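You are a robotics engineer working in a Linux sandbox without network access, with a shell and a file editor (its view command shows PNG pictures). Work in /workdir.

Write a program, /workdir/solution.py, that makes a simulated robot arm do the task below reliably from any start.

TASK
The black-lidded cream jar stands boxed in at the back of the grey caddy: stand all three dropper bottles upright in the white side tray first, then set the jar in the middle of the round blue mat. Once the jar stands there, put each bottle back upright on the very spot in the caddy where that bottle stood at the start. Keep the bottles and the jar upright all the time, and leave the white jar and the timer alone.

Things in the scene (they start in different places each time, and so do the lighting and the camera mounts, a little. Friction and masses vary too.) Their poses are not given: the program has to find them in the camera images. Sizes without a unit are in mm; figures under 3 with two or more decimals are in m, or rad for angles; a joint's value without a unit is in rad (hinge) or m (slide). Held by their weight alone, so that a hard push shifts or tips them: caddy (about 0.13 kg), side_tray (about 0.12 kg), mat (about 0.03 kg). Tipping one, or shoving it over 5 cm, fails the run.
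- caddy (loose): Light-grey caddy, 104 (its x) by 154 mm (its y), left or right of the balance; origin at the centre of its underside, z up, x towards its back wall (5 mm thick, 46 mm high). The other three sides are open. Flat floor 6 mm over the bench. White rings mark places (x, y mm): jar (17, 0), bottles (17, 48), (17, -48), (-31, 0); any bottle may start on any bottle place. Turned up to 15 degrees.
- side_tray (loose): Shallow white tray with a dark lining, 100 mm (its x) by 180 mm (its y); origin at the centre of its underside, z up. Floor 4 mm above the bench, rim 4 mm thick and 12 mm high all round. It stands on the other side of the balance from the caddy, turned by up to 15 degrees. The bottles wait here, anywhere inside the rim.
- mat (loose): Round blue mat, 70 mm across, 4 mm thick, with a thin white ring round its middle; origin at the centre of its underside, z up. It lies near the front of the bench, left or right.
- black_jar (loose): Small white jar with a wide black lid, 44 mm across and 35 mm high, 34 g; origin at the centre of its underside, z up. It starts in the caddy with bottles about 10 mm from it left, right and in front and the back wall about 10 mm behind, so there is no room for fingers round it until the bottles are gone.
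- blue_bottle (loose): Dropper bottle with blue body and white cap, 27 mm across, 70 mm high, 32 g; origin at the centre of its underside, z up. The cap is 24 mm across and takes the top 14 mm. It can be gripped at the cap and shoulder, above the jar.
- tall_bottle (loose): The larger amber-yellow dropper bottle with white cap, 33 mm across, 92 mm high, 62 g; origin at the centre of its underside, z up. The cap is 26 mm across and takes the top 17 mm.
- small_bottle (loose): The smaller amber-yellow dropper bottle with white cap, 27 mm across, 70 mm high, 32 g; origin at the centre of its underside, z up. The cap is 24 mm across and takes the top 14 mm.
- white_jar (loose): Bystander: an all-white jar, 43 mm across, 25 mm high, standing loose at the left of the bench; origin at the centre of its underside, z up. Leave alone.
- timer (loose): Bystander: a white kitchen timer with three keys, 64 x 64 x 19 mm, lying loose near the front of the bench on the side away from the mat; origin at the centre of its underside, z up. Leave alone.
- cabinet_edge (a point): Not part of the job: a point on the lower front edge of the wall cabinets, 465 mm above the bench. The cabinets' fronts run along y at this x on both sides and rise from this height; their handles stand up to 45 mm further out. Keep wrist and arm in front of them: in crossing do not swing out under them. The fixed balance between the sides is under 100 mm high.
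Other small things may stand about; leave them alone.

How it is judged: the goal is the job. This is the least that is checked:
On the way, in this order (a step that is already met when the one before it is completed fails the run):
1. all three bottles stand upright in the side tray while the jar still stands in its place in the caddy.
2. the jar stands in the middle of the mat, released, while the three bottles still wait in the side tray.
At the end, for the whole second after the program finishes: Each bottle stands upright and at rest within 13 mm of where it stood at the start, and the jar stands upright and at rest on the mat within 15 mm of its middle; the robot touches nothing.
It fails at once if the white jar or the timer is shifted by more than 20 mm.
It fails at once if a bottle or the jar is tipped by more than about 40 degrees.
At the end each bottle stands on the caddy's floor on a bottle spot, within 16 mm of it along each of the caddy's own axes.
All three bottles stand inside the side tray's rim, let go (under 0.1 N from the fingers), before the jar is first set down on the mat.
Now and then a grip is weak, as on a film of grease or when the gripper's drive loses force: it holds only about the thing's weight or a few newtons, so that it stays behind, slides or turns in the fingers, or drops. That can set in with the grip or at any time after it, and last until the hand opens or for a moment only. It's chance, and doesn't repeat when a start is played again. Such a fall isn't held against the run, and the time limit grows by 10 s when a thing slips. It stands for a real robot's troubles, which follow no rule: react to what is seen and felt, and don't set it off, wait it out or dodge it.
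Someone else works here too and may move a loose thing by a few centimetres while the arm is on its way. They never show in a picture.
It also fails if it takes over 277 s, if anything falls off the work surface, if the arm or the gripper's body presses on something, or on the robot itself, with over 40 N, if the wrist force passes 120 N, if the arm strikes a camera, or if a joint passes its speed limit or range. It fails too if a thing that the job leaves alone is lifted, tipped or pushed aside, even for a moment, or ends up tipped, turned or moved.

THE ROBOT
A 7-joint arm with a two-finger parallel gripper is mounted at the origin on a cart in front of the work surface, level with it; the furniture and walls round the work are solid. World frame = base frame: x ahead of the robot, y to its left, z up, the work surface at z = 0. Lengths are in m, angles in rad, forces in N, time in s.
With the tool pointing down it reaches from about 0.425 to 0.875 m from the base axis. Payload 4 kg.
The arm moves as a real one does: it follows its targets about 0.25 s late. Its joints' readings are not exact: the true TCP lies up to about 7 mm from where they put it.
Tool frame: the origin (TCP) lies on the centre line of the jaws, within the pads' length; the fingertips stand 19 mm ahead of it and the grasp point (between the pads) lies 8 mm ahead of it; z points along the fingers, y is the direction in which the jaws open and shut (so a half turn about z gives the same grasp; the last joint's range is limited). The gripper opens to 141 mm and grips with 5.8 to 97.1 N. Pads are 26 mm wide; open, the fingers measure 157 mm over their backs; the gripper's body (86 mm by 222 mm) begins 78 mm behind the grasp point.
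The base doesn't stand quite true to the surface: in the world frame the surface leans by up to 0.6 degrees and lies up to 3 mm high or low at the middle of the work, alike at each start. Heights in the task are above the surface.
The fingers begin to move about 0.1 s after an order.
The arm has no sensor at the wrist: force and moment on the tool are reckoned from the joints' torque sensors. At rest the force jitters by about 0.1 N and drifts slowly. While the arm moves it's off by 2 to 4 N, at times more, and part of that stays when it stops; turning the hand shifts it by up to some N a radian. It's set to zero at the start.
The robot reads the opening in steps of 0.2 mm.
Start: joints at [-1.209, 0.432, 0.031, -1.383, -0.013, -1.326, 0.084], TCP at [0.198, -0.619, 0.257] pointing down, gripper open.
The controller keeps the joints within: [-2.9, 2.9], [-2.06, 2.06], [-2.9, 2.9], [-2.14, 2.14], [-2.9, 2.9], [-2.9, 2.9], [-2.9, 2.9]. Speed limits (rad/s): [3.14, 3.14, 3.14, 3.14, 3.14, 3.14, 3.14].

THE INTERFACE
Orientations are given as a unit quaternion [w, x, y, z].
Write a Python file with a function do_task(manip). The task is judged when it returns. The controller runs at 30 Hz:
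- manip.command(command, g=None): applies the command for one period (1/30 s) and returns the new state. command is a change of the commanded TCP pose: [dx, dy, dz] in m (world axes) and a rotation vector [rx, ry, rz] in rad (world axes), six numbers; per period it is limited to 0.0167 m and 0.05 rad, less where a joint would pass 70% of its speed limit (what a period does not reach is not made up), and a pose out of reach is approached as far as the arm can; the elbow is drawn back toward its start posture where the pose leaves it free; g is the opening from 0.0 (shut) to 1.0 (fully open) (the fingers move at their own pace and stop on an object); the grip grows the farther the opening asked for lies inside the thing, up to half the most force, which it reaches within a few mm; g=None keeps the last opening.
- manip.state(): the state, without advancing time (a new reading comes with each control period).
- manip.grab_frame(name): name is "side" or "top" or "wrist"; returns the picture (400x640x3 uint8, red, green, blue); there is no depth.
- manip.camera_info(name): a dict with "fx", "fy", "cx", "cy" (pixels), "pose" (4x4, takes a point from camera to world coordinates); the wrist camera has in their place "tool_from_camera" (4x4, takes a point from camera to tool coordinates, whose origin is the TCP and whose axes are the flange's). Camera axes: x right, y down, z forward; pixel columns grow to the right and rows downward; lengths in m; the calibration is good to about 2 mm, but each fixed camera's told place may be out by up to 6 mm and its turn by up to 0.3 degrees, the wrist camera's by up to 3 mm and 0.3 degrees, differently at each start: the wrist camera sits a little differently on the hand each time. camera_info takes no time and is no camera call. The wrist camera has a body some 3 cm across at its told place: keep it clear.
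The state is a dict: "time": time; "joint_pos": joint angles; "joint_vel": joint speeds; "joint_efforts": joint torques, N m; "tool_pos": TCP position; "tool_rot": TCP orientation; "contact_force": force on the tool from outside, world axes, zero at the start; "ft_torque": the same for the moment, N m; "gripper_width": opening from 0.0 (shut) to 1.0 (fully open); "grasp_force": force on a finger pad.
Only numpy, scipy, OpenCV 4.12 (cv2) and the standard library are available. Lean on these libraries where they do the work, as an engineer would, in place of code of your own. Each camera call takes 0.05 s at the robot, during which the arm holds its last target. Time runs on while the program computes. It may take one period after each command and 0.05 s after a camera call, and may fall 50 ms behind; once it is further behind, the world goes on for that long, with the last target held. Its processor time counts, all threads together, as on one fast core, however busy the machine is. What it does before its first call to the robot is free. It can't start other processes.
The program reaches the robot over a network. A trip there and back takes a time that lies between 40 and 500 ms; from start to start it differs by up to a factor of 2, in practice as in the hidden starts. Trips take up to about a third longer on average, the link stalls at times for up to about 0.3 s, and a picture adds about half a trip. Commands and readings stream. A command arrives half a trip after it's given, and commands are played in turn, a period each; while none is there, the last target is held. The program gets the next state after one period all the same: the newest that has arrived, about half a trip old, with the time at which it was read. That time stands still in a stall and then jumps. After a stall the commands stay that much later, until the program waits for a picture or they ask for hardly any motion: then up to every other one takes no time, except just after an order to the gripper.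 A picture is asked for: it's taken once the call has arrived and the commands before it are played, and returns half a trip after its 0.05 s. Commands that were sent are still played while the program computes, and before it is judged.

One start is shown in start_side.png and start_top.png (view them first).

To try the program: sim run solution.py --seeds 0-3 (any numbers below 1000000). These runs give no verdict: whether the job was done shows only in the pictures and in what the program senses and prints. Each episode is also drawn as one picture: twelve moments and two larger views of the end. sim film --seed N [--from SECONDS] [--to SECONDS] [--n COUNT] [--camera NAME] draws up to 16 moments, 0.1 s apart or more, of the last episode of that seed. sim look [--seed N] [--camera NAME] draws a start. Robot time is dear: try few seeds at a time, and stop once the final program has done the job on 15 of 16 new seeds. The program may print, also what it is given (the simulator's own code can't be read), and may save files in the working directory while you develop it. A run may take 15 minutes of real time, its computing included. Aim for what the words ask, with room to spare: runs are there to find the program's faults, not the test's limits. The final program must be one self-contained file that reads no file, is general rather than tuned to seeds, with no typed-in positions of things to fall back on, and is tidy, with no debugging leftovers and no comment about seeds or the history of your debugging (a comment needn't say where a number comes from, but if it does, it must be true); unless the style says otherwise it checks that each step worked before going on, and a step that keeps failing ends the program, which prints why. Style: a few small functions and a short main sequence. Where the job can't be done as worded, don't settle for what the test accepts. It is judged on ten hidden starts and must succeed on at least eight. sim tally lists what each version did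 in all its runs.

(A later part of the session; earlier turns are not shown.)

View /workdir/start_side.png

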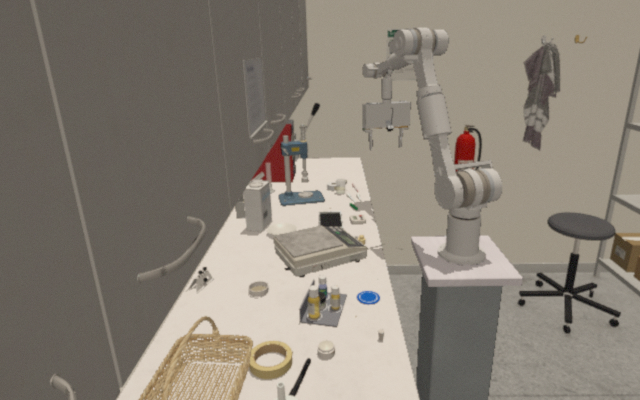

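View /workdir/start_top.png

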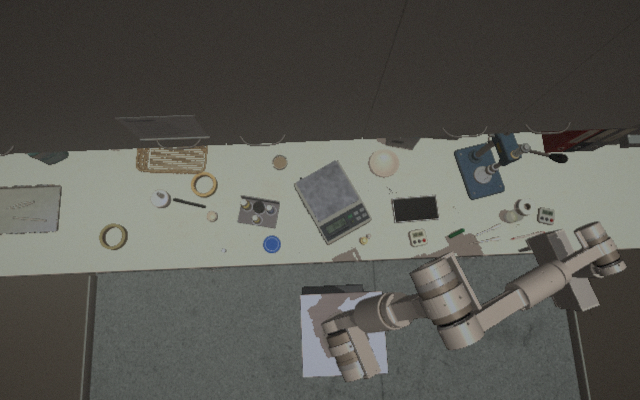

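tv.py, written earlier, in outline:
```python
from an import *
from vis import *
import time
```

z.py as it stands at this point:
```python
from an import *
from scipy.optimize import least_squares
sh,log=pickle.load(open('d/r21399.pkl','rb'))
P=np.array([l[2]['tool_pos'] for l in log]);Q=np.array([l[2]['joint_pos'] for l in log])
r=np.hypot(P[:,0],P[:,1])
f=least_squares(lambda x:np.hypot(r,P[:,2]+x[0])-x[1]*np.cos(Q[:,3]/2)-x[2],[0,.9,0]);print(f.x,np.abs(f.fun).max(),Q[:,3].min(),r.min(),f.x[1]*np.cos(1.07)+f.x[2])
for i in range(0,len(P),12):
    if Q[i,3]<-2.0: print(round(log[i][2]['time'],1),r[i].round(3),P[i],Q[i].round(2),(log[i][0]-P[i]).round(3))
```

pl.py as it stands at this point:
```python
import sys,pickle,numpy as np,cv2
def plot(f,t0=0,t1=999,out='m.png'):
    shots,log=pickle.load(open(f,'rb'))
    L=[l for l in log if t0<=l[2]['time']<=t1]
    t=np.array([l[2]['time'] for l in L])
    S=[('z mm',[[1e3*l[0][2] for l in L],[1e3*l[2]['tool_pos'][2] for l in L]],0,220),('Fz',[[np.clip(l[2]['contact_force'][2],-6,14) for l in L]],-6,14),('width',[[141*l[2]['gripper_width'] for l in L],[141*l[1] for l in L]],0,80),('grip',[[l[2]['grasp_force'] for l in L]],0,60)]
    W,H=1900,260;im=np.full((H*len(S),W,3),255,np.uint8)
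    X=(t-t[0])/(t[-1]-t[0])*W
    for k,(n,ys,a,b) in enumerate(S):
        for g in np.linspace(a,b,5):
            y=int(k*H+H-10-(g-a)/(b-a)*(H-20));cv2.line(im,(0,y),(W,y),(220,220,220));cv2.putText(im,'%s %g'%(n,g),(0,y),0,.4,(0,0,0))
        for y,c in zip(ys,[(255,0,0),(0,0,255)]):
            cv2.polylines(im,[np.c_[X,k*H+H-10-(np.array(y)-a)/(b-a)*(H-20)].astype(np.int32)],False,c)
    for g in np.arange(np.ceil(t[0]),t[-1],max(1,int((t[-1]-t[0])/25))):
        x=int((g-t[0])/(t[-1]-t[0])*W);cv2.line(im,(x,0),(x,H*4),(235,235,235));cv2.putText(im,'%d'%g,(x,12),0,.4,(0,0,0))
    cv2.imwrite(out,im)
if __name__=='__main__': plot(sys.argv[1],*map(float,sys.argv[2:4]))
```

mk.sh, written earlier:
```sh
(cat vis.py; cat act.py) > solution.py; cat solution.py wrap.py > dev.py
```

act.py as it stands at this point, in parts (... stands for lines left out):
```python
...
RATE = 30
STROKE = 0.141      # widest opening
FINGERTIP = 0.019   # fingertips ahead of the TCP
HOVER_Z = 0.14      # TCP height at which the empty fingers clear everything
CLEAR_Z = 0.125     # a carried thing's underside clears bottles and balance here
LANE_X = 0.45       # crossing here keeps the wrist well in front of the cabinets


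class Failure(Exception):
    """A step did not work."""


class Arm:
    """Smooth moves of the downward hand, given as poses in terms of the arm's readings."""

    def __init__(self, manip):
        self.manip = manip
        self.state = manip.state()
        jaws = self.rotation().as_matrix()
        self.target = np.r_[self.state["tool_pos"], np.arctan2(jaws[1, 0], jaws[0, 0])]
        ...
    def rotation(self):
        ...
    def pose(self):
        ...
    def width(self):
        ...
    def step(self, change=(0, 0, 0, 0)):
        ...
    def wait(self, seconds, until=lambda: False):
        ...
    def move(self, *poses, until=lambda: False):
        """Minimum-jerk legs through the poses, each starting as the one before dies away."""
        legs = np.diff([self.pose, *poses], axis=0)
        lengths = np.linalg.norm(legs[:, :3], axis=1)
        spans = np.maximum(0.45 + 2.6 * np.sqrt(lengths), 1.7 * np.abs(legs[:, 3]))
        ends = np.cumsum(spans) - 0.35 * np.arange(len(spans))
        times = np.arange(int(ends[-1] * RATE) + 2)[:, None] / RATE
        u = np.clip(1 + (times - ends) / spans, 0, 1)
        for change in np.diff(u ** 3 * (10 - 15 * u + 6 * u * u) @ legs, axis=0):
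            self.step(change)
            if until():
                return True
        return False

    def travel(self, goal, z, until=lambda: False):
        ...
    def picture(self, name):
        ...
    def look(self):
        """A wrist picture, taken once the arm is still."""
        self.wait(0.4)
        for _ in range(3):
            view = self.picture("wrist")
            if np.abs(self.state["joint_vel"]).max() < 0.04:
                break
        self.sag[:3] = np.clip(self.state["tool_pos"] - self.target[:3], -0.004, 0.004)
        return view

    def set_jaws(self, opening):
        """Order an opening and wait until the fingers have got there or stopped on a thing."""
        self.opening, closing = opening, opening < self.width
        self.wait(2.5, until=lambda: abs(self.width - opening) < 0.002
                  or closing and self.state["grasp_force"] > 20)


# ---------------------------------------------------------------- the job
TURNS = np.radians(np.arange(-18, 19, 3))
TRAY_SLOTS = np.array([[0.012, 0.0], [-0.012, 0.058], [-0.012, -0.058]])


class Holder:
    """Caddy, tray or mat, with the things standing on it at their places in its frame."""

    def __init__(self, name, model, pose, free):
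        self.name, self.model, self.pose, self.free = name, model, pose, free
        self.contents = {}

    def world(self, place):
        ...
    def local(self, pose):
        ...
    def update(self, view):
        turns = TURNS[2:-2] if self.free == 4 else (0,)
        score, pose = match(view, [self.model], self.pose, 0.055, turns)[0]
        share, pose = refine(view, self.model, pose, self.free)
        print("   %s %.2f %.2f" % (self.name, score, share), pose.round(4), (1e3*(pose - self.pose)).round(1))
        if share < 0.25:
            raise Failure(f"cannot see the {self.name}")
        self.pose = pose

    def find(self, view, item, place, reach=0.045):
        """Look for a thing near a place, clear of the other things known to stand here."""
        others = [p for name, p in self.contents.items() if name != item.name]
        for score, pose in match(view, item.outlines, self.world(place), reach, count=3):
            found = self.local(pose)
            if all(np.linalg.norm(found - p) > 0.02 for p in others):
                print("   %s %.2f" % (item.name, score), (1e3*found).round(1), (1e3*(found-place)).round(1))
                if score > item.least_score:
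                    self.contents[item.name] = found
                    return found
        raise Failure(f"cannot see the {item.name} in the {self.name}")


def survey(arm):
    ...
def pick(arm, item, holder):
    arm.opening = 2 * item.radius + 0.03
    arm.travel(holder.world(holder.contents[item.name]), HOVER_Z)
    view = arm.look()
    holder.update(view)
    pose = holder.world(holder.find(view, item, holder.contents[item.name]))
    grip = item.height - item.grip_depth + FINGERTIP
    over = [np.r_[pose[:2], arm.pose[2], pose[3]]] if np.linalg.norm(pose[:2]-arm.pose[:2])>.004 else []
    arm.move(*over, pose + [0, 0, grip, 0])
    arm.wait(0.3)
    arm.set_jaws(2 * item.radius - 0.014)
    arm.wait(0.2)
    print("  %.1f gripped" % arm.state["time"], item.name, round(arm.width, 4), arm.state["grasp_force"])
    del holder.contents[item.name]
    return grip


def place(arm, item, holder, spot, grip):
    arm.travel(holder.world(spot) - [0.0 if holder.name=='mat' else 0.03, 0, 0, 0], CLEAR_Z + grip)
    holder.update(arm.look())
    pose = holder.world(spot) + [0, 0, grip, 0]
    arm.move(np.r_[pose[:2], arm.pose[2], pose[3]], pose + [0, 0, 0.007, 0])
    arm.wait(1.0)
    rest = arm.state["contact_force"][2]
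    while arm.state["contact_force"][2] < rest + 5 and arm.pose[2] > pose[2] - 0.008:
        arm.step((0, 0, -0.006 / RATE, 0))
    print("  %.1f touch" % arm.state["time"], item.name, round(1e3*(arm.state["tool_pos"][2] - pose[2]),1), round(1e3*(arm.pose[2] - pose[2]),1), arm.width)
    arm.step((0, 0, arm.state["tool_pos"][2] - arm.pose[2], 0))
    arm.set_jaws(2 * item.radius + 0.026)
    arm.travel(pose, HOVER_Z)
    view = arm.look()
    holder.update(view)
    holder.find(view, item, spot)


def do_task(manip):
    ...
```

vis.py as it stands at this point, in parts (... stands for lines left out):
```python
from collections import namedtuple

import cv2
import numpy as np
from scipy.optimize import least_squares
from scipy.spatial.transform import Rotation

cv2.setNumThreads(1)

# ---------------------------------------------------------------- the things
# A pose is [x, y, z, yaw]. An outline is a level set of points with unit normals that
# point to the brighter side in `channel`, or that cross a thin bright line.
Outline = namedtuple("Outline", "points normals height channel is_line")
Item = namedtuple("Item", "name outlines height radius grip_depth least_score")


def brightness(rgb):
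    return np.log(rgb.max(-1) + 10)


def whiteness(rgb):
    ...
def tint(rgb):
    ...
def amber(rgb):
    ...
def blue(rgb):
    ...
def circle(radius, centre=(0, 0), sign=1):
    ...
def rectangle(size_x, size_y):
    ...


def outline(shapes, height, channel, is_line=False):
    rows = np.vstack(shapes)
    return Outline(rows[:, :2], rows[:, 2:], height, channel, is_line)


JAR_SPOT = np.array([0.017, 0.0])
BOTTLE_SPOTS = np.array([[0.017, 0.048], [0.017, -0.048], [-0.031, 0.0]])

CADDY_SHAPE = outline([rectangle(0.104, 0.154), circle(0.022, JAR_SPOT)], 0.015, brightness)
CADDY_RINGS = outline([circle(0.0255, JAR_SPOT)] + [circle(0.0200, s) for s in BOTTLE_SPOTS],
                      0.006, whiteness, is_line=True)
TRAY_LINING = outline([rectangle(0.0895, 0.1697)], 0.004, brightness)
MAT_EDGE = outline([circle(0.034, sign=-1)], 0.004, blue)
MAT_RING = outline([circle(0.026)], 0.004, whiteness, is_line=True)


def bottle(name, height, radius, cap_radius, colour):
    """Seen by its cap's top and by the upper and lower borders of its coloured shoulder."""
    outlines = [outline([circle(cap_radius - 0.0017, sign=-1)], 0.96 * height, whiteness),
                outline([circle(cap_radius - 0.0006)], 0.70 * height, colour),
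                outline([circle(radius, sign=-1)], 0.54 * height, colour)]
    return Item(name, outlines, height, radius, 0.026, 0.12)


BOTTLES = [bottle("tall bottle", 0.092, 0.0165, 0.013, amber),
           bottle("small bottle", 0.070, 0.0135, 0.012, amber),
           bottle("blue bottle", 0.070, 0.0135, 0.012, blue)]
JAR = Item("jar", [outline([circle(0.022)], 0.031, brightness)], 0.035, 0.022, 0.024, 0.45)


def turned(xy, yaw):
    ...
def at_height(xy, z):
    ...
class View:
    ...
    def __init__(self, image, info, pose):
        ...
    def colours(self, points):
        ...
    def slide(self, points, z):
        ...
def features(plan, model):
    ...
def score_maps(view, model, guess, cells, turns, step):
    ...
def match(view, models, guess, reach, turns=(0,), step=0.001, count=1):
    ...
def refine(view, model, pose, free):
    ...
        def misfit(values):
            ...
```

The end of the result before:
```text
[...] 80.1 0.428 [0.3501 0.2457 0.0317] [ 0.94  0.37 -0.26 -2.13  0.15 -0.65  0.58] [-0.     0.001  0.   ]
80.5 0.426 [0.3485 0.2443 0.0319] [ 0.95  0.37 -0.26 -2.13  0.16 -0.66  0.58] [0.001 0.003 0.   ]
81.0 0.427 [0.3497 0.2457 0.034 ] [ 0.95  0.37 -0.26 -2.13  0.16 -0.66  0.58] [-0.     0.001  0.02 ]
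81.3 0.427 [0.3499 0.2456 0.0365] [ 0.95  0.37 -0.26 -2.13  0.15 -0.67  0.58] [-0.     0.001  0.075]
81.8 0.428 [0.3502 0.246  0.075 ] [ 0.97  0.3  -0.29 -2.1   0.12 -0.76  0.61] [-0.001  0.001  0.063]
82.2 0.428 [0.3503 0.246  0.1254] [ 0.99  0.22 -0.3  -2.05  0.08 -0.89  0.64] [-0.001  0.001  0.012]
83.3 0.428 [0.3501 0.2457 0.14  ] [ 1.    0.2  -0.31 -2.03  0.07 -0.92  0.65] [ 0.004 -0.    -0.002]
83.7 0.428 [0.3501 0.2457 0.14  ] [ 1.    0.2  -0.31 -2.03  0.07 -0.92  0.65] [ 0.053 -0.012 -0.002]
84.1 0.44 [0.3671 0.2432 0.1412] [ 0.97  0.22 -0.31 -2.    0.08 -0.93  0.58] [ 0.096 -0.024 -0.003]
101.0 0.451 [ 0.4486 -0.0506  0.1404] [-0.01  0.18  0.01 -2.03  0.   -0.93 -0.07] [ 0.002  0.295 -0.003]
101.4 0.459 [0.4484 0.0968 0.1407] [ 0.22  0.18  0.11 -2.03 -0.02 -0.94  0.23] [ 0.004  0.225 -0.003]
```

```bash
cd /workdir; cat > act.py <<'E'
def cabinet_front(view):
    """The x at which the bright bench disappears under the cabinets' lower edge."""
    grid = np.mgrid[0.45:0.8:0.002, -0.4:0.4:0.01].transpose(1, 2, 0)
    profile = np.median(brightness(view.colours(at_height(grid, CABINET_Z))), axis=1)
    return grid[2 + np.argmin(profile[4:] - profile[:-4]), 0, 0]


# ---------------------------------------------------------------- moving
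RATE = 30
STROKE = 0.141       # widest opening
FINGERTIP = 0.019    # fingertips ahead of the TCP
HAND_LENGTH = 0.37   # from the TCP up to the wrist
WRIST_BULK = 0.05    # the wrist's housing stands this far out from the hand's axis
LEAST_REACH = 0.438  # from shoulder to wrist with the elbow nearly at its stop
HOVER_Z = 0.14       # TCP height at which the empty fingers clear everything
CLEAR_Z = 0.125      # a carried thing's underside clears bottles and balance here
TOUCH_FORCE = 6


class Failure(Exception):
    """A step did not work."""


class Arm:
    """Smooth moves of the downward hand, given as poses in terms of the arm's readings."""

    def __init__(self, manip):
        self.manip = manip
        self.state = manip.state()
        axes = self.axes()
        self.target = np.r_[self.state["tool_pos"], np.arctan2(axes[1, 0], axes[0, 0])]
        self.sag = np.zeros(4)
        self.opening = STROKE
        self.cabinet_x = np.inf

    def axes(self):
        return Rotation.from_quat(np.roll(self.state["tool_rot"], -1)).as_matrix()

    @property
    def pose(self):
        return self.target + self.sag

    @property
    def width(self):
        return self.state["gripper_width"] * STROKE

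    def attitude(self):
        """Straight down, leaning only as far as keeps the wrist in reach and off the cabinets."""
        xy, z, yaw = self.target[:2], self.target[2], self.target[3]
        radius = np.linalg.norm(xy)
        wrist = xy * max(1, np.sqrt(LEAST_REACH ** 2 - (z + 0.02) ** 2) / radius)
        handles = np.interp(z, (0.09, 0.14), (0.01, HANDLE_DEPTH))
        wrist[0] = min(wrist[0], self.cabinet_x - handles - WRIST_BULK)
        lean = (wrist - xy) / HAND_LENGTH
        return Rotation.from_rotvec([-lean[1], lean[0], 0]) * Rotation.from_rotvec([0, 0, yaw])

    def step(self, change=(0, 0, 0, 0)):
        before = self.attitude()
        self.target += change
        turn = (self.attitude() * before.inv()).as_rotvec()
        self.state = self.manip.command(np.r_[change[:3], turn], self.opening / STROKE)

    def wait(self, seconds, until=lambda: False):
        for _ in range(round(seconds * RATE)):
            self.step()
            if until():
                return True
        return False

    def move(self, *poses, until=lambda: False):
        """Minimum-jerk legs through the poses, each starting as the one before dies away."""
        legs = np.diff([self.pose, *poses], axis=0)
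        lengths = np.linalg.norm(legs[:, :3], axis=1)
        spans = np.maximum(0.45 + 2.8 * np.sqrt(lengths), 1.7 * np.abs(legs[:, 3]))
        ends = np.cumsum(spans) - 0.35 * np.arange(len(spans))
        times = np.arange(int(ends[-1] * RATE) + 2)[:, None] / RATE
        u = np.clip(1 + (times - ends) / spans, 0, 1)
        for change in np.diff(u ** 3 * (10 - 15 * u + 6 * u * u) @ legs, axis=0):
            self.step(change)
            if until():
                return True
        return False

    def travel(self, goal, z, until=lambda: False):
        """Rise to height z, then go to above the goal."""
        here = self.pose
        rise = [np.r_[here[:2], z, here[3]]] if here[2] < z - 0.01 else []
        return self.move(*rise, np.r_[goal[:2], z, goal[3]], until=until)

    def descend(self, goal, until=lambda: False):
        """Go level to above the goal, then straight down to it."""
        return self.move(np.r_[goal[:2], self.pose[2], goal[3]], goal, until=until)

    def picture(self, name):
        image, info = self.manip.grab_frame(name), self.manip.camera_info(name)
        self.state = self.manip.state()
        if "pose" in info:
            return View(image, info, info["pose"])
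        tool = np.eye(4)
        tool[:3, :3], tool[:3, 3] = self.axes(), self.state["tool_pos"]
        return View(image, info, tool @ info["tool_from_camera"])

    def look(self):
        """A wrist picture, taken once the arm is still."""
        self.wait(0.6)
        for _ in range(3):
            view = self.picture("wrist")
            if np.abs(self.state["joint_vel"]).max() < 0.04:
                break
        self.sag[:3] += 0.5 * (self.state["tool_pos"] - self.pose[:3])
        return view

    def set_jaws(self, opening):
        """Order an opening and wait until the fingers have got there or stopped on a thing."""
        self.opening, closing = opening, opening < self.width
        self.wait(2, until=lambda: abs(self.width - opening) < 0.002
                  or closing and self.state["grasp_force"] > 20)


# ---------------------------------------------------------------- the job
TURNS = np.radians(np.arange(-18, 19, 3))
TRAY_SLOTS = np.array([[0.012, 0.0], [-0.012, 0.056], [-0.012, -0.056]])
FINGER_ROOM = 0.013   # between each open finger and the thing


class Holder:
    """Caddy, tray or mat, with the things standing on it at their places in its frame."""

    def __init__(self, name, models, pose, free):
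        self.name, self.models, self.pose, self.free = name, models, pose, free
        self.contents = {}

    def world(self, place):
        return np.r_[self.pose[:2] + turned(place, self.pose[3]),
                     self.pose[2] + self.models[0].height, self.pose[3]]

    def update(self, view):
        turns = TURNS[2:-2] if self.free == 4 else (0,)
        score, rough = match(view, self.models, self.pose, 0.06, turns)[0]
        drops = (0, 0.008) if self.free == 4 else (0,)
        share, pose = max((refine(view, self.models[0], rough - [0, 0, drop, 0], self.free)
                           for drop in drops), key=lambda fit: fit[0])
        print("   %s %.2f %.2f" % (self.name, score, share), pose.round(4), (1e3*(pose - self.pose)).round(1))
        if share < 0.25:
            raise Failure(f"cannot see the {self.name}")
        self.pose = pose

    def find(self, view, item, place, reach=0.05):
        """Look for a thing near a place, apart from the other things known to stand here."""
        others = [p for other, p in self.contents.items() if other is not item]
        for score, pose in match(view, item.outlines, self.world(place), reach, count=3):
            found = turned(pose[:2] - self.pose[:2], -self.pose[3])
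            print("   %s %.2f" % (item.name, score), (1e3*found).round(1), (1e3*(found-place)).round(1))
            if score > item.least_score and all(np.linalg.norm(found - p) > 0.02 for p in others):
                self.contents[item] = found
                return found
        raise Failure(f"cannot see the {item.name} in the {self.name}")

    def hand_pose(self, item, place):
        """The TCP pose that grips a thing at a place, turned to keep the fingers off the rest."""
        def crowding(turn):
            worst = 0.006
            for other, p in self.contents.items():
                if other is not item and other.height > item.height - item.grip_depth:
                    offset = np.abs(turned(p - place, -turn))
                    gap = offset - [0.013, item.radius + FINGER_ROOM + 0.010]
                    worst = min(worst, np.linalg.norm(np.maximum(gap, 0)) - other.radius)
            return -worst + 0.001 * abs(turn)

        turn = min(np.radians(np.arange(-90, 91, 15)), key=crowding)
        return self.world(place) + [0, 0, item.height - item.grip_depth + FINGERTIP, turn]


def survey(arm):
    """Find the cabinets, and roughly the caddy, the tray and the mat, from above."""
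    view = arm.picture("top")
    arm.cabinet_x = cabinet_front(view)
    print('cabinet', arm.cabinet_x)
    middle, reach = np.array([arm.cabinet_x - 0.15, 0, 0, 0]), (0.15, 0.45)
    caddy, tray, mat = (match(view, [model], middle, reach, turns, step=0.003)[0][1]
                        for model, turns in ((CADDY_SHAPE, TURNS[::2]), (TRAY_LINING, TURNS[::2]),
                                             (MAT_EDGE, (0,))))
    return (Holder("caddy", [CADDY_RINGS], caddy, 4), Holder("tray", [TRAY_LINING], tray, 4),
            Holder("mat", [MAT_RING, MAT_EDGE], mat, 2))


def inspect(arm, item, holder, place):
    """Look down on a place with the empty hand, and find the holder and the thing again."""
    arm.travel(holder.world(place), HOVER_Z)
    view = arm.look()
    holder.update(view)
    return holder.find(view, item, place)


def pick(arm, item, holder):
    arm.opening = 2 * (item.radius + FINGER_ROOM)
    place = inspect(arm, item, holder, holder.contents[item])
    arm.descend(holder.hand_pose(item, place))
    arm.wait(0.4)
    arm.set_jaws(2 * item.radius - 0.016)
    print("  %.1f gripped" % arm.state["time"], item.name, round(arm.width, 4), arm.state["grasp_force"])


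def put(arm, item, holder, place):
    def lost():
        return arm.width < arm.opening + 0.004

    goal = holder.hand_pose(item, place)
    height = item.height - item.grip_depth + FINGERTIP
    if arm.travel(goal - [0.02, 0, 0, 0], CLEAR_Z + height, until=lost):
        print("  %.1f LOST" % arm.state["time"], arm.state["tool_pos"])
        arm.look()
        arm.picture("side")
        raise Failure(f"the {item.name} slipped out")
    holder.update(arm.look())
    goal = holder.hand_pose(item, place)
    rest = arm.state["contact_force"][2]

    def touched():
        return arm.state["contact_force"][2] > rest + TOUCH_FORCE

    arm.descend(goal + [0, 0, 0.028, 0])
    while not touched() and arm.pose[2] > goal[2] - 0.016:
        arm.step((0, 0, -np.interp(arm.pose[2] - goal[2], (0.004, 0.016), (0.006, 0.02)) / RATE, 0))
    print("  %.1f touch" % arm.state["time"], item.name, round(1e3*(arm.state["tool_pos"][2] - goal[2]),1), round(1e3*(arm.pose[2] - goal[2]),1), round(arm.width,4), 'LOST'*lost())
    arm.step((0, 0, np.clip(arm.state["tool_pos"][2] - arm.pose[2], 0, 0.016), 0))
    arm.wait(0.3)
    arm.set_jaws(2 * (item.radius + FINGER_ROOM))
    arm.move(np.r_[arm.pose[:2], HOVER_Z, arm.pose[3]])


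def transfer(arm, item, source, target, place):
    for _ in range(3):
        try:
            pick(arm, item, source)
            put(arm, item, target, place)
            view = arm.look()
            target.update(view)
            target.find(view, item, place)
            del source.contents[item]
            return
        except Failure as failure:
            print(failure)
    raise Failure(f"cannot move the {item.name}")


def do_task(manip):
    arm = Arm(manip)
    caddy, tray, mat = survey(arm)
    try:
        arm.move(np.array([0.43, -0.3, 0.2, 0]), np.r_[caddy.world((-0.025, 0))[:2], 0.16, caddy.pose[3]])
        view = arm.look()
        caddy.update(view)
        homes = [caddy.find(view, b, np.zeros(2), (0.07, 0.09)) for b in BOTTLES]
        caddy.find(view, JAR, JAR_SPOT)
        for item, slot in zip(BOTTLES, TRAY_SLOTS):
            transfer(arm, item, caddy, tray, slot)
        mat.pose[2] = min((caddy, tray), key=lambda h: abs(h.pose[1] - mat.pose[1])).pose[2]
        transfer(arm, JAR, caddy, mat, np.zeros(2))
        for item, home in zip(BOTTLES[::-1], homes[::-1]):
            transfer(arm, item, tray, caddy, home)
    except Failure as failure:
        print("Stopped:", failure)
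E
python3 - <<'E'
s=open('vis.py').read()
s=s.replace('''Item = namedtuple("Item", "name outlines height radius grip_depth least_score")
''','''

@dataclass(eq=False)
class Item:
    name: str
    outlines: list
    height: float
    radius: float
    grip_depth: float    # fingertips below its top
    least_score: float   # a weaker match is not this thing
''').replace("from collections import namedtuple\n","from collections import namedtuple\nfrom dataclasses import dataclass\n")
s=s.replace('cap_radius, colour):','cap_radius, grip_depth, colour):').replace('radius, 0.026, 0.12','radius, grip_depth, 0.12').replace('0.013, amber','0.013, 0.038, amber').replace('0.012, amber','0.012, 0.026, amber').replace('0.012, blue','0.012, 0.026, blue')
s=s.replace('JAR_SPOT = ','CABINET_Z = 0.465\nHANDLE_DEPTH = 0.045\nJAR_SPOT = ',1)
open('vis.py','w').write(s)
E
sh mk.sh; time sim run dev.py --seeds 20-23
```

```text
seed 20: ran (153.12 s, 3.4 s of it while the program computed)
  peaks (forces smoothed over 0.04 s; joint_speed as a share of its limit): {'wrist_N': 44.12, 'joint_speed': 0.34}; upsets: ['side_tray was moved 26 mm at 13.9 s']
  printed:
    cabinet 0.602
       caddy 0.28 0.50 [ 0.4666 -0.3133  0.0005  0.0217] [-6.4  7.7  0.5 21.7]
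       tall bottle 0.35 [-30.    1.6] [-30.    1.6]
       small bottle 0.29 [17.  47.6] [17.  47.6]
       blue bottle 0.26 [ 19.  -47.4] [ 19.  -47.4]
       jar 0.72 [18. -0.] [ 1. -0.]
       caddy 0.30 0.51 [ 0.4697 -0.309   0.0007  0.0311] [3.1 4.3 0.2 9.5]
       tall bottle 0.25 [-30.    1.6] [0. 0.]
      10.6 gripped tall bottle 0.0327 48.841856718063354
       tray 0.72 0.80 [0.4428 0.2993 0.0011 0.2499] [-24.2  23.3   1.1  40.4]
      21.6 touch tall bottle -3.8 -9.5 0.0325 
       tray 0.75 0.90 [ 0.4434  0.301  -0.0035  0.2507] [ 0.6  1.6 -4.6  0.8]
       tall bottle 0.41 [11.8 -1. ] [-0.2 -1. ]
       caddy 0.27 0.48 [ 0.4698 -0.3109  0.0006  0.0334] [ 0.1 -1.9 -0.1  2.3]
       small bottle 0.29 [17.1 48.6] [0. 1.]
      32.4 gripped small bottle 0.0254 48.57456363737583
       tray 0.85 1.00 [ 0.4445  0.3014 -0.0044  0.2522] [ 1.1  0.4 -0.9  1.5]
      43.4 touch small bottle 0.6 -4.3 0.0254 
       tray 0.78 0.95 [ 0.4444  0.3011 -0.0034  0.2519] [-0.1 -0.3  1.  -0.3]
       small bottle 0.30 [-10.8  56.7] [1.2 0.7]
       caddy 0.33 0.56 [ 0.4685 -0.3092  0.0002  0.0264] [-1.4  1.7 -0.5 -7.1]
       blue bottle 0.24 [ 18.  -48.4] [-1. -1.]
      54.4 gripped blue bottle 0.0254 48.54635260999203
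       tray 0.77 0.90 [ 0.4423  0.3006 -0.0035  0.2506] [-2.1 -0.5 -0.  -1.3]
      64.8 touch blue bottle -1.0 -6.5 0.0254 
       tray 0.69 0.86 [ 0.4426  0.3016 -0.0032  0.251 ] [0.2 1.  0.3 0.4]
       blue bottle 0.26 [-10.1 -56.5] [ 1.9 -0.5]
       caddy 0.43 0.67 [ 0.4694 -0.3101 -0.0005  0.0297] [ 1.  -0.9 -0.6  3.4]
       jar 0.74 [18. -0.] [-0. -0.]
      75.5 gripped jar 0.0432 48.6728492192924
       mat 0.72 1.00 [ 0.3459  0.2971 -0.0032  0.    ] [-1.1  6.1  0.   0. ]
      85.9 touch jar -0.6 -6.1 0.0432 
       mat 0.52 0.67 [ 0.347   0.2975 -0.0032  0.    ] [1.  0.4 0.  0. ]
       jar 0.77 [0. 1.] [0. 1.]
       tray 0.70 0.85 [ 0.4423  0.3017 -0.0036  0.2525] [-0.2  0.1 -0.4  1.4]
       blue bottle 0.26 [-10.1 -56.5] [ 0. -0.]
      95.5 gripped blue bottle 0.0254 48.54628622531891
       caddy 0.48 0.72 [ 0.4677 -0.3084 -0.0012  0.0292] [-1.7  1.6 -0.7 -0.6]
      105.4 touch blue bottle 0.9 -4.3 0.0254 
       caddy 0.42 0.59 [ 0.469  -0.3093 -0.0011  0.028 ] [ 1.3 -0.8  0.1 -1.2]
       blue bottle 0.25 [ 17.  -47.4] [-2.   0.1]
       tray 0.79 0.96 [ 0.444   0.3008 -0.004   0.2515] [ 1.6 -0.9 -0.4 -1. ]
       small bottle 0.29 [-11.   55.8] [-0.2 -1. ]
      116.6 gripped small bottle 0.0254 48.556931242346764
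       caddy 0.43 0.66 [ 0.4685 -0.31   -0.0014  0.027 ] [-0.5 -0.8 -0.4 -0.9]
      126.7 touch small bottle 0.1 -4.9 0.0254 
       caddy 0.34 0.51 [ 0.4702 -0.3107 -0.0005  0.0342] [ 1.7 -0.7  0.9  7.1]
       small bottle 0.27 [18.1 48.6] [1. 1.]
       tray 0.74 0.91 [ 0.4436  0.3006 -0.0037  0.2494] [-0.4 -0.2  0.3 -2.1]
       tall bottle 0.42 [11.8 -1. ] [-0.  0.]
      137.5 gripped tall bottle 0.0325 48.560324907302856
       caddy 0.39 0.57 [ 0.469  -0.3086 -0.0024  0.0318] [-1.3  2.1 -1.8 -2.4]
      147.6 touch tall bottle 1.5 -3.7 0.0325 
       caddy 0.36 0.47 [ 0.47   -0.3092 -0.0002  0.0312] [ 1.  -0.6  2.1 -0.6]
       tall bottle 0.24 [-29.9   2.6] [0. 1.]
    log d/r21845.pkl
seed 21: ran (146.75 s, 3.32 s of it while the program computed)
  peaks (forces smoothed over 0.04 s; joint_speed as a share of its limit): {'wrist_N': 33.03, 'joint_speed': 0.42}
  printed:
    cabinet 0.608
       caddy 0.27 0.49 [ 0.4734  0.2947 -0.0031 -0.1786] [-8.6 -8.3 -3.1 30.9]
       tall bottle 0.38 [-29.6   0.8] [-29.6   0.8]
       small bottle 0.34 [ 16.6 -46.8] [ 16.6 -46.8]
       blue bottle 0.26 [16.8 47.7] [16.8 47.7]
       jar 0.77 [18.   0.2] [1.  0.2]
       caddy 0.32 0.52 [ 0.4733  0.295  -0.0034 -0.1782] [-0.1  0.4 -0.2  0.4]
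       tall bottle 0.37 [-28.6   0.9] [1.  0.2]
      12.5 gripped tall bottle 0.0325 48.55005204677582
       tray 0.83 0.88 [ 0.4735 -0.2346 -0.0023 -0.1682] [-8.5 -0.6 -2.3 41.3]
      22.1 touch tall bottle 1.7 -3.1 0.0325 
       tray 0.77 0.90 [ 0.4737 -0.2341 -0.0017 -0.1678] [0.3 0.4 0.6 0.3]
       tall bottle 0.44 [12.2 -1. ] [ 0.2 -1. ]
       caddy 0.30 0.52 [ 0.4708  0.2956 -0.005  -0.1793] [-2.5  0.6 -1.7 -1.1]
       small bottle 0.30 [ 16.8 -47.8] [ 0.2 -1. ]
      32.1 gripped small bottle 0.0256 48.57024349272251
       tray 0.86 1.00 [ 0.4753 -0.2355 -0.0015 -0.1661] [ 1.5 -1.3  0.2  1.7]
      42.0 touch small bottle -1.4 -5.9 0.0254 
       tray 0.79 0.96 [ 0.4749 -0.2349 -0.0012 -0.165 ] [-0.4  0.6  0.3  1.1]
       small bottle 0.33 [-9.9 55.3] [ 2.1 -0.7]
       caddy 0.33 0.53 [ 0.4722  0.2934 -0.0045 -0.1765] [ 1.4 -2.2  0.5  2.8]
       blue bottle 0.21 [16.6 48.7] [-0.2  1. ]
      52.1 gripped blue bottle 0.0254 48.55761341750622
       tray 0.79 0.91 [ 0.4726 -0.2333 -0.0021 -0.167 ] [-2.2  1.6 -1.  -2. ]
      61.9 touch blue bottle 1.2 -3.3 0.0254 
       tray 0.71 0.82 [ 0.4733 -0.2334 -0.0019 -0.1672] [ 0.7 -0.1  0.2 -0.2]
       blue bottle 0.23 [-10.8 -56.8] [ 1.2 -0.8]
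       caddy 0.40 0.66 [ 0.473   0.2935 -0.0056 -0.1838] [ 0.8  0.  -1.1 -7.3]
       jar 0.74 [17.8  1.2] [-0.2  1. ]
      72.4 gripped jar 0.0432 48.53952504694462
       mat 0.65 1.00 [ 0.3496  0.2568 -0.0045  0.    ] [-9.4 -7.2  0.   0. ]
      81.2 touch jar -0.9 -4.9 0.0432 
       mat 0.57 0.77 [ 0.3501  0.2568 -0.0045  0.    ] [0.5 0.1 0.  0. ]
       jar 0.80 [2. 0.] [2. 0.]
       tray 0.72 0.84 [ 0.4726 -0.2326 -0.0028 -0.1696] [-0.7  0.8 -0.9 -2.4]
       blue bottle 0.23 [ -5.9 -56. ] [4.9 0.8]
      91.9 gripped blue bottle 0.0256 48.833488172321324
       caddy 0.44 0.72 [ 0.4715  0.2939 -0.0056 -0.1789] [-1.5  0.5  0.   4.9]
      102.2 touch blue bottle -1.9 -6.3 0.0256 
       caddy 0.39 0.54 [ 0.4735  0.2936 -0.0044 -0.177 ] [ 2.  -0.3  1.2  1.9]
       blue bottle 0.28 [11.7 47.8] [-5.1  0.1]
       tray 0.79 0.96 [ 0.4751 -0.2352 -0.0013 -0.1672] [ 2.5 -2.6  1.5  2.4]
       small bottle 0.33 [-9.9 55.3] [-0.  0.]
      112.6 gripped small bottle 0.0254 48.62153917551041
       caddy 0.40 0.64 [ 0.4722  0.294  -0.0069 -0.1792] [-1.4  0.3 -2.5 -2.2]
      121.6 touch small bottle 2.9 -1.3 0.0254 
       caddy 0.36 0.56 [ 0.4719  0.2952 -0.0054 -0.1803] [-0.2  1.2  1.5 -1.1]
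       small bottle 0.29 [ 15.8 -48. ] [-0.8 -1.2]
       tray 0.77 0.89 [ 0.4741 -0.2345 -0.0019 -0.1703] [-1.   0.7 -0.6 -3. ]
       tall bottle 0.44 [12.2 -1. ] [-0. -0.]
      131.7 gripped tall bottle 0.0325 48.605185747146606
       caddy 0.38 0.57 [ 0.4729  0.2936 -0.007  -0.1767] [ 1.  -1.6 -1.6  3.6]
      141.3 touch tall bottle 1.8 -3.3 0.0325 
       caddy 0.36 0.51 [ 0.4733  0.2948 -0.0039 -0.1781] [ 0.3  1.2  3.1 -1.4]
       tall bottle 0.38 [-29.6   0.8] [-0. -0.]
    log d/r21101.pkl
seed 22: ran (151.82 s, 3.36 s of it while the program computed)
  peaks (forces smoothed over 0.04 s; joint_speed as a share of its limit): {'wrist_N': 37.29, 'joint_speed': 0.29}
  printed:
    cabinet 0.602
       caddy 0.33 0.51 [ 0.4728 -0.2311  0.      0.0977] [-0.2  5.9  0.  97.7]
       tall bottle 0.29 [-29.1   0.8] [-29.1   0.8]
       small bottle 0.32 [ 18.3 -49. ] [ 18.3 -49. ]
       blue bottle 0.27 [17.7 47.5] [17.7 47.5]
       jar 0.77 [19.  -0.2] [ 2.  -0.2]
       caddy 0.32 0.54 [ 0.4697 -0.2325 -0.0015  0.096 ] [-3.1 -1.4 -1.6 -1.6]
       tall bottle 0.23 [-29.    1.8] [0.1 1. ]
      10.7 gripped tall bottle 0.0325 48.558974862098694
       tray 0.77 0.94 [ 0.4662  0.2682 -0.0084  0.1825] [ -3.8   1.2  -8.4 -27. ]
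      21.1 touch tall bottle 3.9 -2.3 0.0325 
       tray 0.75 0.91 [ 0.4657  0.2678 -0.0073  0.1814] [-0.5 -0.4  1.1 -1.1]
       tall bottle 0.40 [12. -0.] [ 0. -0.]
       caddy 0.31 0.52 [ 0.469  -0.233  -0.0021  0.0926] [-0.7 -0.5 -0.5 -3.4]
       small bottle 0.30 [ 18.3 -49. ] [-0.  0.]
      32.0 gripped small bottle 0.0256 48.86623456142843
       tray 0.88 0.96 [ 0.4668  0.2669 -0.0075  0.1826] [ 1.1 -0.9 -0.2  1.2]
      42.3 touch small bottle 1.4 -4.3 0.0254 
       tray 0.83 0.95 [ 0.467   0.2677 -0.0064  0.182 ] [ 0.2  0.8  1.1 -0.6]
       small bottle 0.35 [-12.  56.] [-0.  0.]
       caddy 0.33 0.52 [ 0.4701 -0.2343 -0.0026  0.098 ] [ 1.1 -1.4 -0.6  5.3]
       blue bottle 0.25 [17.9 49.5] [0.2 2. ]
      53.3 gripped blue bottle 0.0254 48.55127513408661
       tray 0.78 0.92 [ 0.4646  0.269  -0.0091  0.1845] [-2.4  1.3 -2.7  2.5]
      62.5 touch blue bottle 3.9 -1.1 0.0254 
       tray 0.75 0.88 [ 0.4646  0.2689 -0.0078  0.1814] [ 0.1 -0.1  1.4 -3. ]
       blue bottle 0.24 [-12. -56.] [-0. -0.]
       caddy 0.41 0.66 [ 0.4699 -0.2337 -0.0033  0.0944] [-0.2  0.6 -0.7 -3.6]
       jar 0.78 [19.  -0.2] [-0.  0.]
      73.3 gripped jar 0.043 48.56873117518262
       mat 0.69 1.00 [ 0.3496 -0.2972 -0.0026  0.    ] [-0.4  5.8  0.   0. ]
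      82.4 touch jar 0.1 -5.1 0.043 
       mat 0.51 0.71 [ 0.3499 -0.2973 -0.0026  0.    ] [ 0.3 -0.2  0.   0. ]
       jar 0.83 [ 1. -1.] [ 1. -1.]
       tray 0.75 0.86 [ 0.4635  0.2701 -0.0079  0.1842] [-1.2  1.2 -0.1  2.8]
       blue bottle 0.24 [-12. -56.] [-0. -0.]
      93.3 gripped blue bottle 0.0256 48.78323043421915
       caddy 0.46 0.67 [ 0.4701 -0.234  -0.0036  0.0926] [ 0.3 -0.3 -0.3 -1.8]
      103.7 touch blue bottle -2.5 -8.3 0.0256 
       caddy 0.39 0.58 [ 0.4704 -0.2341 -0.0033  0.099 ] [ 0.2 -0.1  0.3  6.4]
       blue bottle 0.22 [20.7 47.2] [ 3.  -0.3]
       tray 0.81 0.98 [ 0.4672  0.2671 -0.0063  0.1811] [ 3.7 -3.1  1.6 -3.1]
       small bottle 0.36 [-12.  56.] [-0. -0.]
      114.6 gripped small bottle 0.0256 48.840220512938686
       caddy 0.42 0.70 [ 0.4685 -0.2324 -0.0034  0.0929] [-1.8  1.7 -0.1 -6. ]
      125.0 touch small bottle -0.1 -5.9 0.0256 
       caddy 0.37 0.54 [ 0.4689 -0.2326 -0.0032  0.0917] [ 0.4 -0.3  0.2 -1.2]
       small bottle 0.30 [ 18.4 -48. ] [0.1 1. ]
       tray 0.77 0.90 [ 0.4663  0.2672 -0.0069  0.18  ] [-0.9  0.1 -0.6 -1.1]
       tall bottle 0.39 [11.8 -1. ] [-0.2 -1. ]
      136.1 gripped tall bottle 0.0327 48.81056070327759
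       caddy 0.41 0.58 [ 0.4696 -0.2328 -0.0046  0.0904] [ 0.7 -0.1 -1.4 -1.3]
      146.2 touch tall bottle 0.2 -5.3 0.0325 
       caddy 0.37 0.49 [ 0.4701 -0.2326 -0.0024  0.0937] [0.5 0.1 2.3 3.3]
       tall bottle 0.26 [-27.1   0.7] [ 2.  -0.2]
    log d/r21440.pkl
seed 23: ran (142.04 s, 3.57 s of it while the program computed)
  peaks (forces smoothed over 0.04 s; joint_speed as a share of its limit): {'wrist_N': 27.77, 'joint_speed': 0.38}; upsets: ['side_tray was moved 27 mm at 2.4 s']
  printed:
    cabinet 0.604
       caddy 0.26 0.52 [ 0.4697  0.2974 -0.0015 -0.1698] [-8.3  6.4 -1.5 39.6]
       tall bottle 0.37 [-30.8   1.8] [-30.8   1.8]
       small bottle 0.31 [ 20.1 -46.3] [ 20.1 -46.3]
       blue bottle 0.27 [20.  49.1] [20.  49.1]
       jar 0.79 [19.1 -0.6] [ 2.1 -0.6]
       caddy 0.29 0.54 [ 0.4706  0.2963 -0.0013 -0.1704] [ 0.9 -1.2  0.2 -0.6]
       tall bottle 0.34 [-29.8   2. ] [1.  0.2]
      12.0 gripped tall bottle 0.0327 48.834527613470904
       tray 0.85 0.98 [ 0.4929 -0.2273 -0.0013 -0.1208] [ 17.9  24.7  -1.3 -16.1]
      21.5 touch tall bottle 2.7 -0.7 0.0325 
       tray 0.79 0.92 [ 0.4931 -0.2277 -0.     -0.121 ] [ 0.3 -0.4  1.3 -0.2]
       tall bottle 0.43 [9.9 0.8] [-2.1  0.8]
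       caddy 0.29 0.50 [ 0.4681  0.2982 -0.003  -0.1699] [-2.6  1.9 -1.7  0.6]
       small bottle 0.30 [ 19.3 -47.4] [-0.8 -1.2]
      30.9 gripped small bottle 0.0254 48.57355356216431
       tray 0.88 1.00 [ 0.494  -0.2283 -0.0004 -0.1185] [ 0.9 -0.6 -0.4  2.4]
      40.5 touch small bottle -0.5 -5.3 0.0254 
       tray 0.83 0.98 [ 0.4937 -0.2279  0.     -0.1185] [-0.4  0.4  0.4  0.1]
       small bottle 0.32 [-9.9 55.2] [ 2.1 -0.8]
       caddy 0.29 0.49 [ 0.4702  0.2953 -0.0016 -0.1667] [ 2.2 -2.9  1.4  3.1]
       blue bottle 0.26 [19.8 50.1] [-0.2  1. ]
      50.4 gripped blue bottle 0.0254 48.543333783745766
       tray 0.80 0.91 [ 0.4922 -0.2259 -0.0014 -0.1199] [-1.4  2.  -1.4 -1.4]
      59.7 touch blue bottle 3.1 -0.9 0.0254 
       tray 0.73 0.85 [ 0.4927 -0.2261 -0.0007 -0.1193] [ 0.4 -0.1  0.7  0.6]
       blue bottle 0.23 [-11.  -55.9] [1.  0.1]
       caddy 0.37 0.66 [ 0.4699  0.2961 -0.0028 -0.1723] [-0.3  0.8 -1.2 -5.6]
       jar 0.78 [19.1 -0.6] [ 0. -0.]
      69.7 gripped jar 0.0432 48.54211024940014
       mat 0.71 1.00 [ 0.3457 -0.2864 -0.0007  0.    ] [-3.3  7.6  0.   0. ]
      78.9 touch jar 1.4 -2.1 0.0432 
       mat 0.51 0.65 [ 0.3463 -0.2863 -0.0007  0.    ] [0.6 0.1 0.  0. ]
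       jar 0.79 [ 0. -1.] [ 0. -1.]
       tray 0.73 0.84 [ 0.4928 -0.2264 -0.0009 -0.1182] [ 0.1 -0.4 -0.2  1.1]
       blue bottle 0.22 [-11.1 -54.9] [-0.1  1. ]
      87.9 gripped blue bottle 0.0256 48.570041097700596
       caddy 0.43 0.70 [ 0.4701  0.2974 -0.0042 -0.1688] [ 0.2  1.3 -1.4  3.6]
      98.5 touch blue bottle -2.6 -6.7 0.0254 
       caddy 0.35 0.56 [ 0.4697  0.2963 -0.003  -0.1673] [-0.4 -1.1  1.2  1.4]
       blue bottle 0.23 [19.8 50.1] [-0.2  1. ]
       tray 0.81 0.94 [ 0.4938 -0.2287 -0.0003 -0.1188] [ 1.  -2.2  0.6 -0.6]
       small bottle 0.34 [-9.9 55.2] [0. 0.]
      108.5 gripped small bottle 0.0256 48.96538686007261
       caddy 0.39 0.67 [ 0.469   0.2987 -0.0048 -0.1683] [-0.7  2.3 -1.8 -1. ]
      118.0 touch small bottle 1.8 -2.1 0.0254 
       caddy 0.33 0.54 [ 0.4687  0.2979 -0.0034 -0.1733] [-0.3 -0.8  1.4 -5. ]
       small bottle 0.30 [ 19.9 -45.3] [-0.2  1. ]
       tray 0.80 0.91 [ 0.4931 -0.228  -0.0006 -0.1199] [-0.7  0.7 -0.3 -1.1]
       tall bottle 0.43 [9.9 0.8] [-0. -0.]
      128.0 gripped tall bottle 0.0325 48.56799244880676
       caddy 0.37 0.59 [ 0.4692  0.2963 -0.0062 -0.1703] [ 0.6 -1.6 -2.8  3. ]
      137.2 touch tall bottle 2.5 -1.3 0.0325 
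       caddy 0.35 0.51 [ 0.4698  0.2973 -0.0028 -0.1703] [0.6 1.  3.4 0.1]
       tall bottle 0.28 [-29.9   3. ] [0.8 1.2]
    log d/r19532.pkl
seed 20 drawn, picture: /workdir/pics/film_13_20.png
seed 21 drawn, picture: /workdir/pics/film_13_21.png
seed 22 drawn, picture: /workdir/pics/film_13_22.png
seed 23 drawn, picture: /workdir/pics/film_13_23.png
4 run

real	4m58.488s
user	0m0.049s
sys	0m0.012s
```

View /workdir/pics/film_13_21.png

```bash
cd /workdir; cat > z.py <<'E'
from tv import *
sh,log=pickle.load(open('d/r21101.pkl','rb'))
print([(i,round(s[3]['time'])) for i,s in enumerate(sh)])
w=[s[1][130:290,240:420,::-1] for s in sh if any(abs(s[3]['time']-t)<2.2 for t in (65.5,88,106,48))]
cv2.imwrite('m.png',np.hstack([cv2.resize(i,None,fx=2.6,fy=2.6,interpolation=cv2.INTER_CUBIC) for i in w]))
E
python3 z.py; python3 pl.py d/r21845.pkl 8 48; cp m.png m2.png; python3 z.py >/dev/null
```

View /workdir/m.png

View /workdir/m2.png

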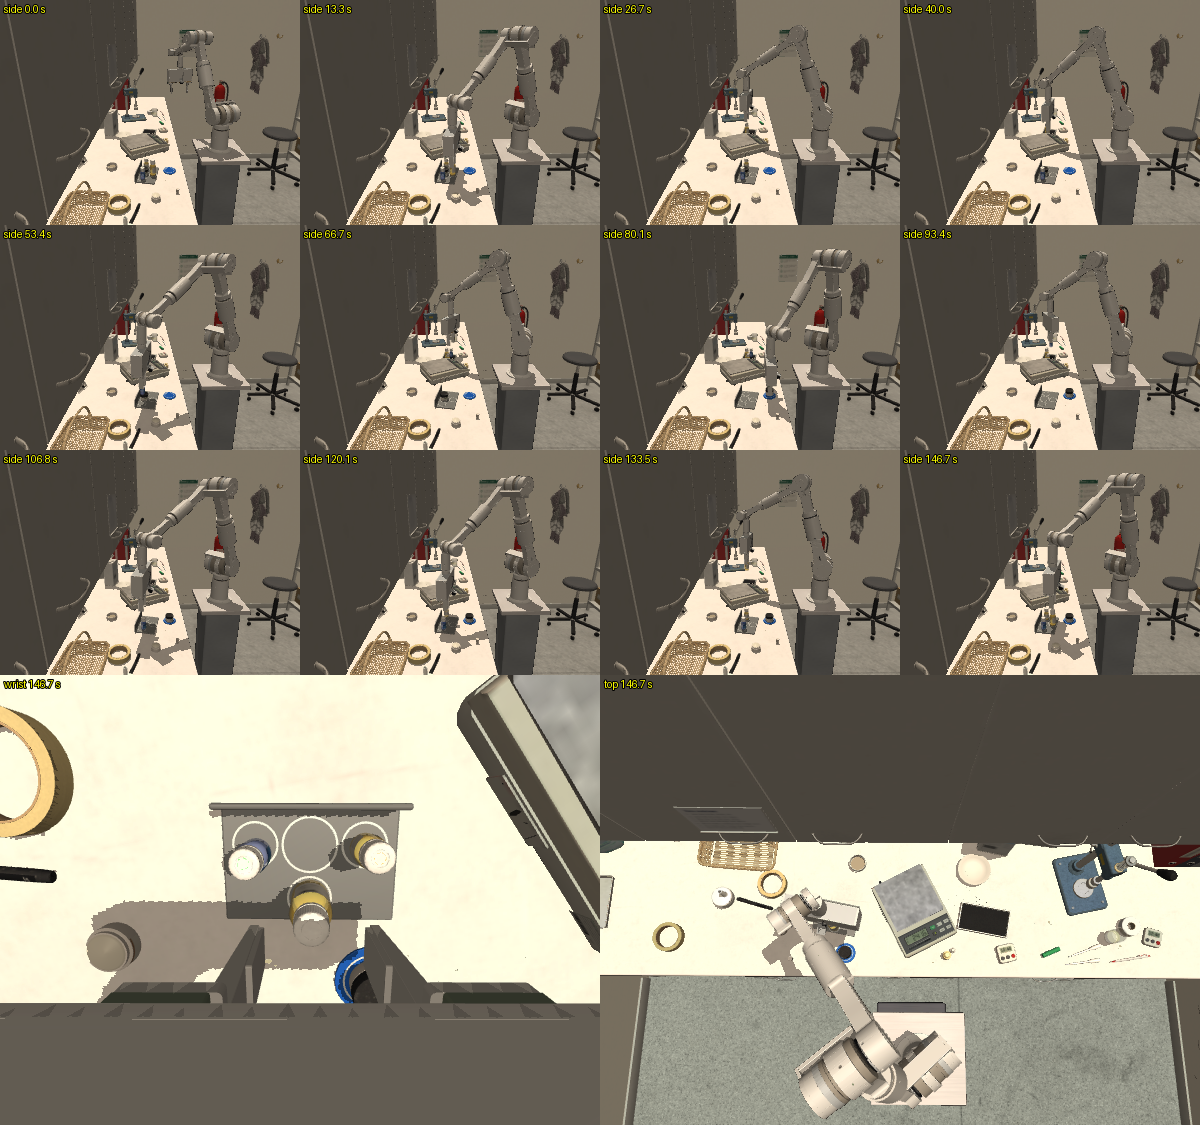

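```text
[(0, 0), (1, 6), (2, 7), (3, 9), (4, 10), (5, 17), (6, 26), (7, 29), (8, 37), (9, 46), (10, 49), (11, 57), (12, 65), (13, 69), (14, 76), (15, 85), (16, 89), (17, 97), (18, 106), (19, 110), (20, 117), (21, 125), (22, 129), (23, 137), (24, 145)]
```

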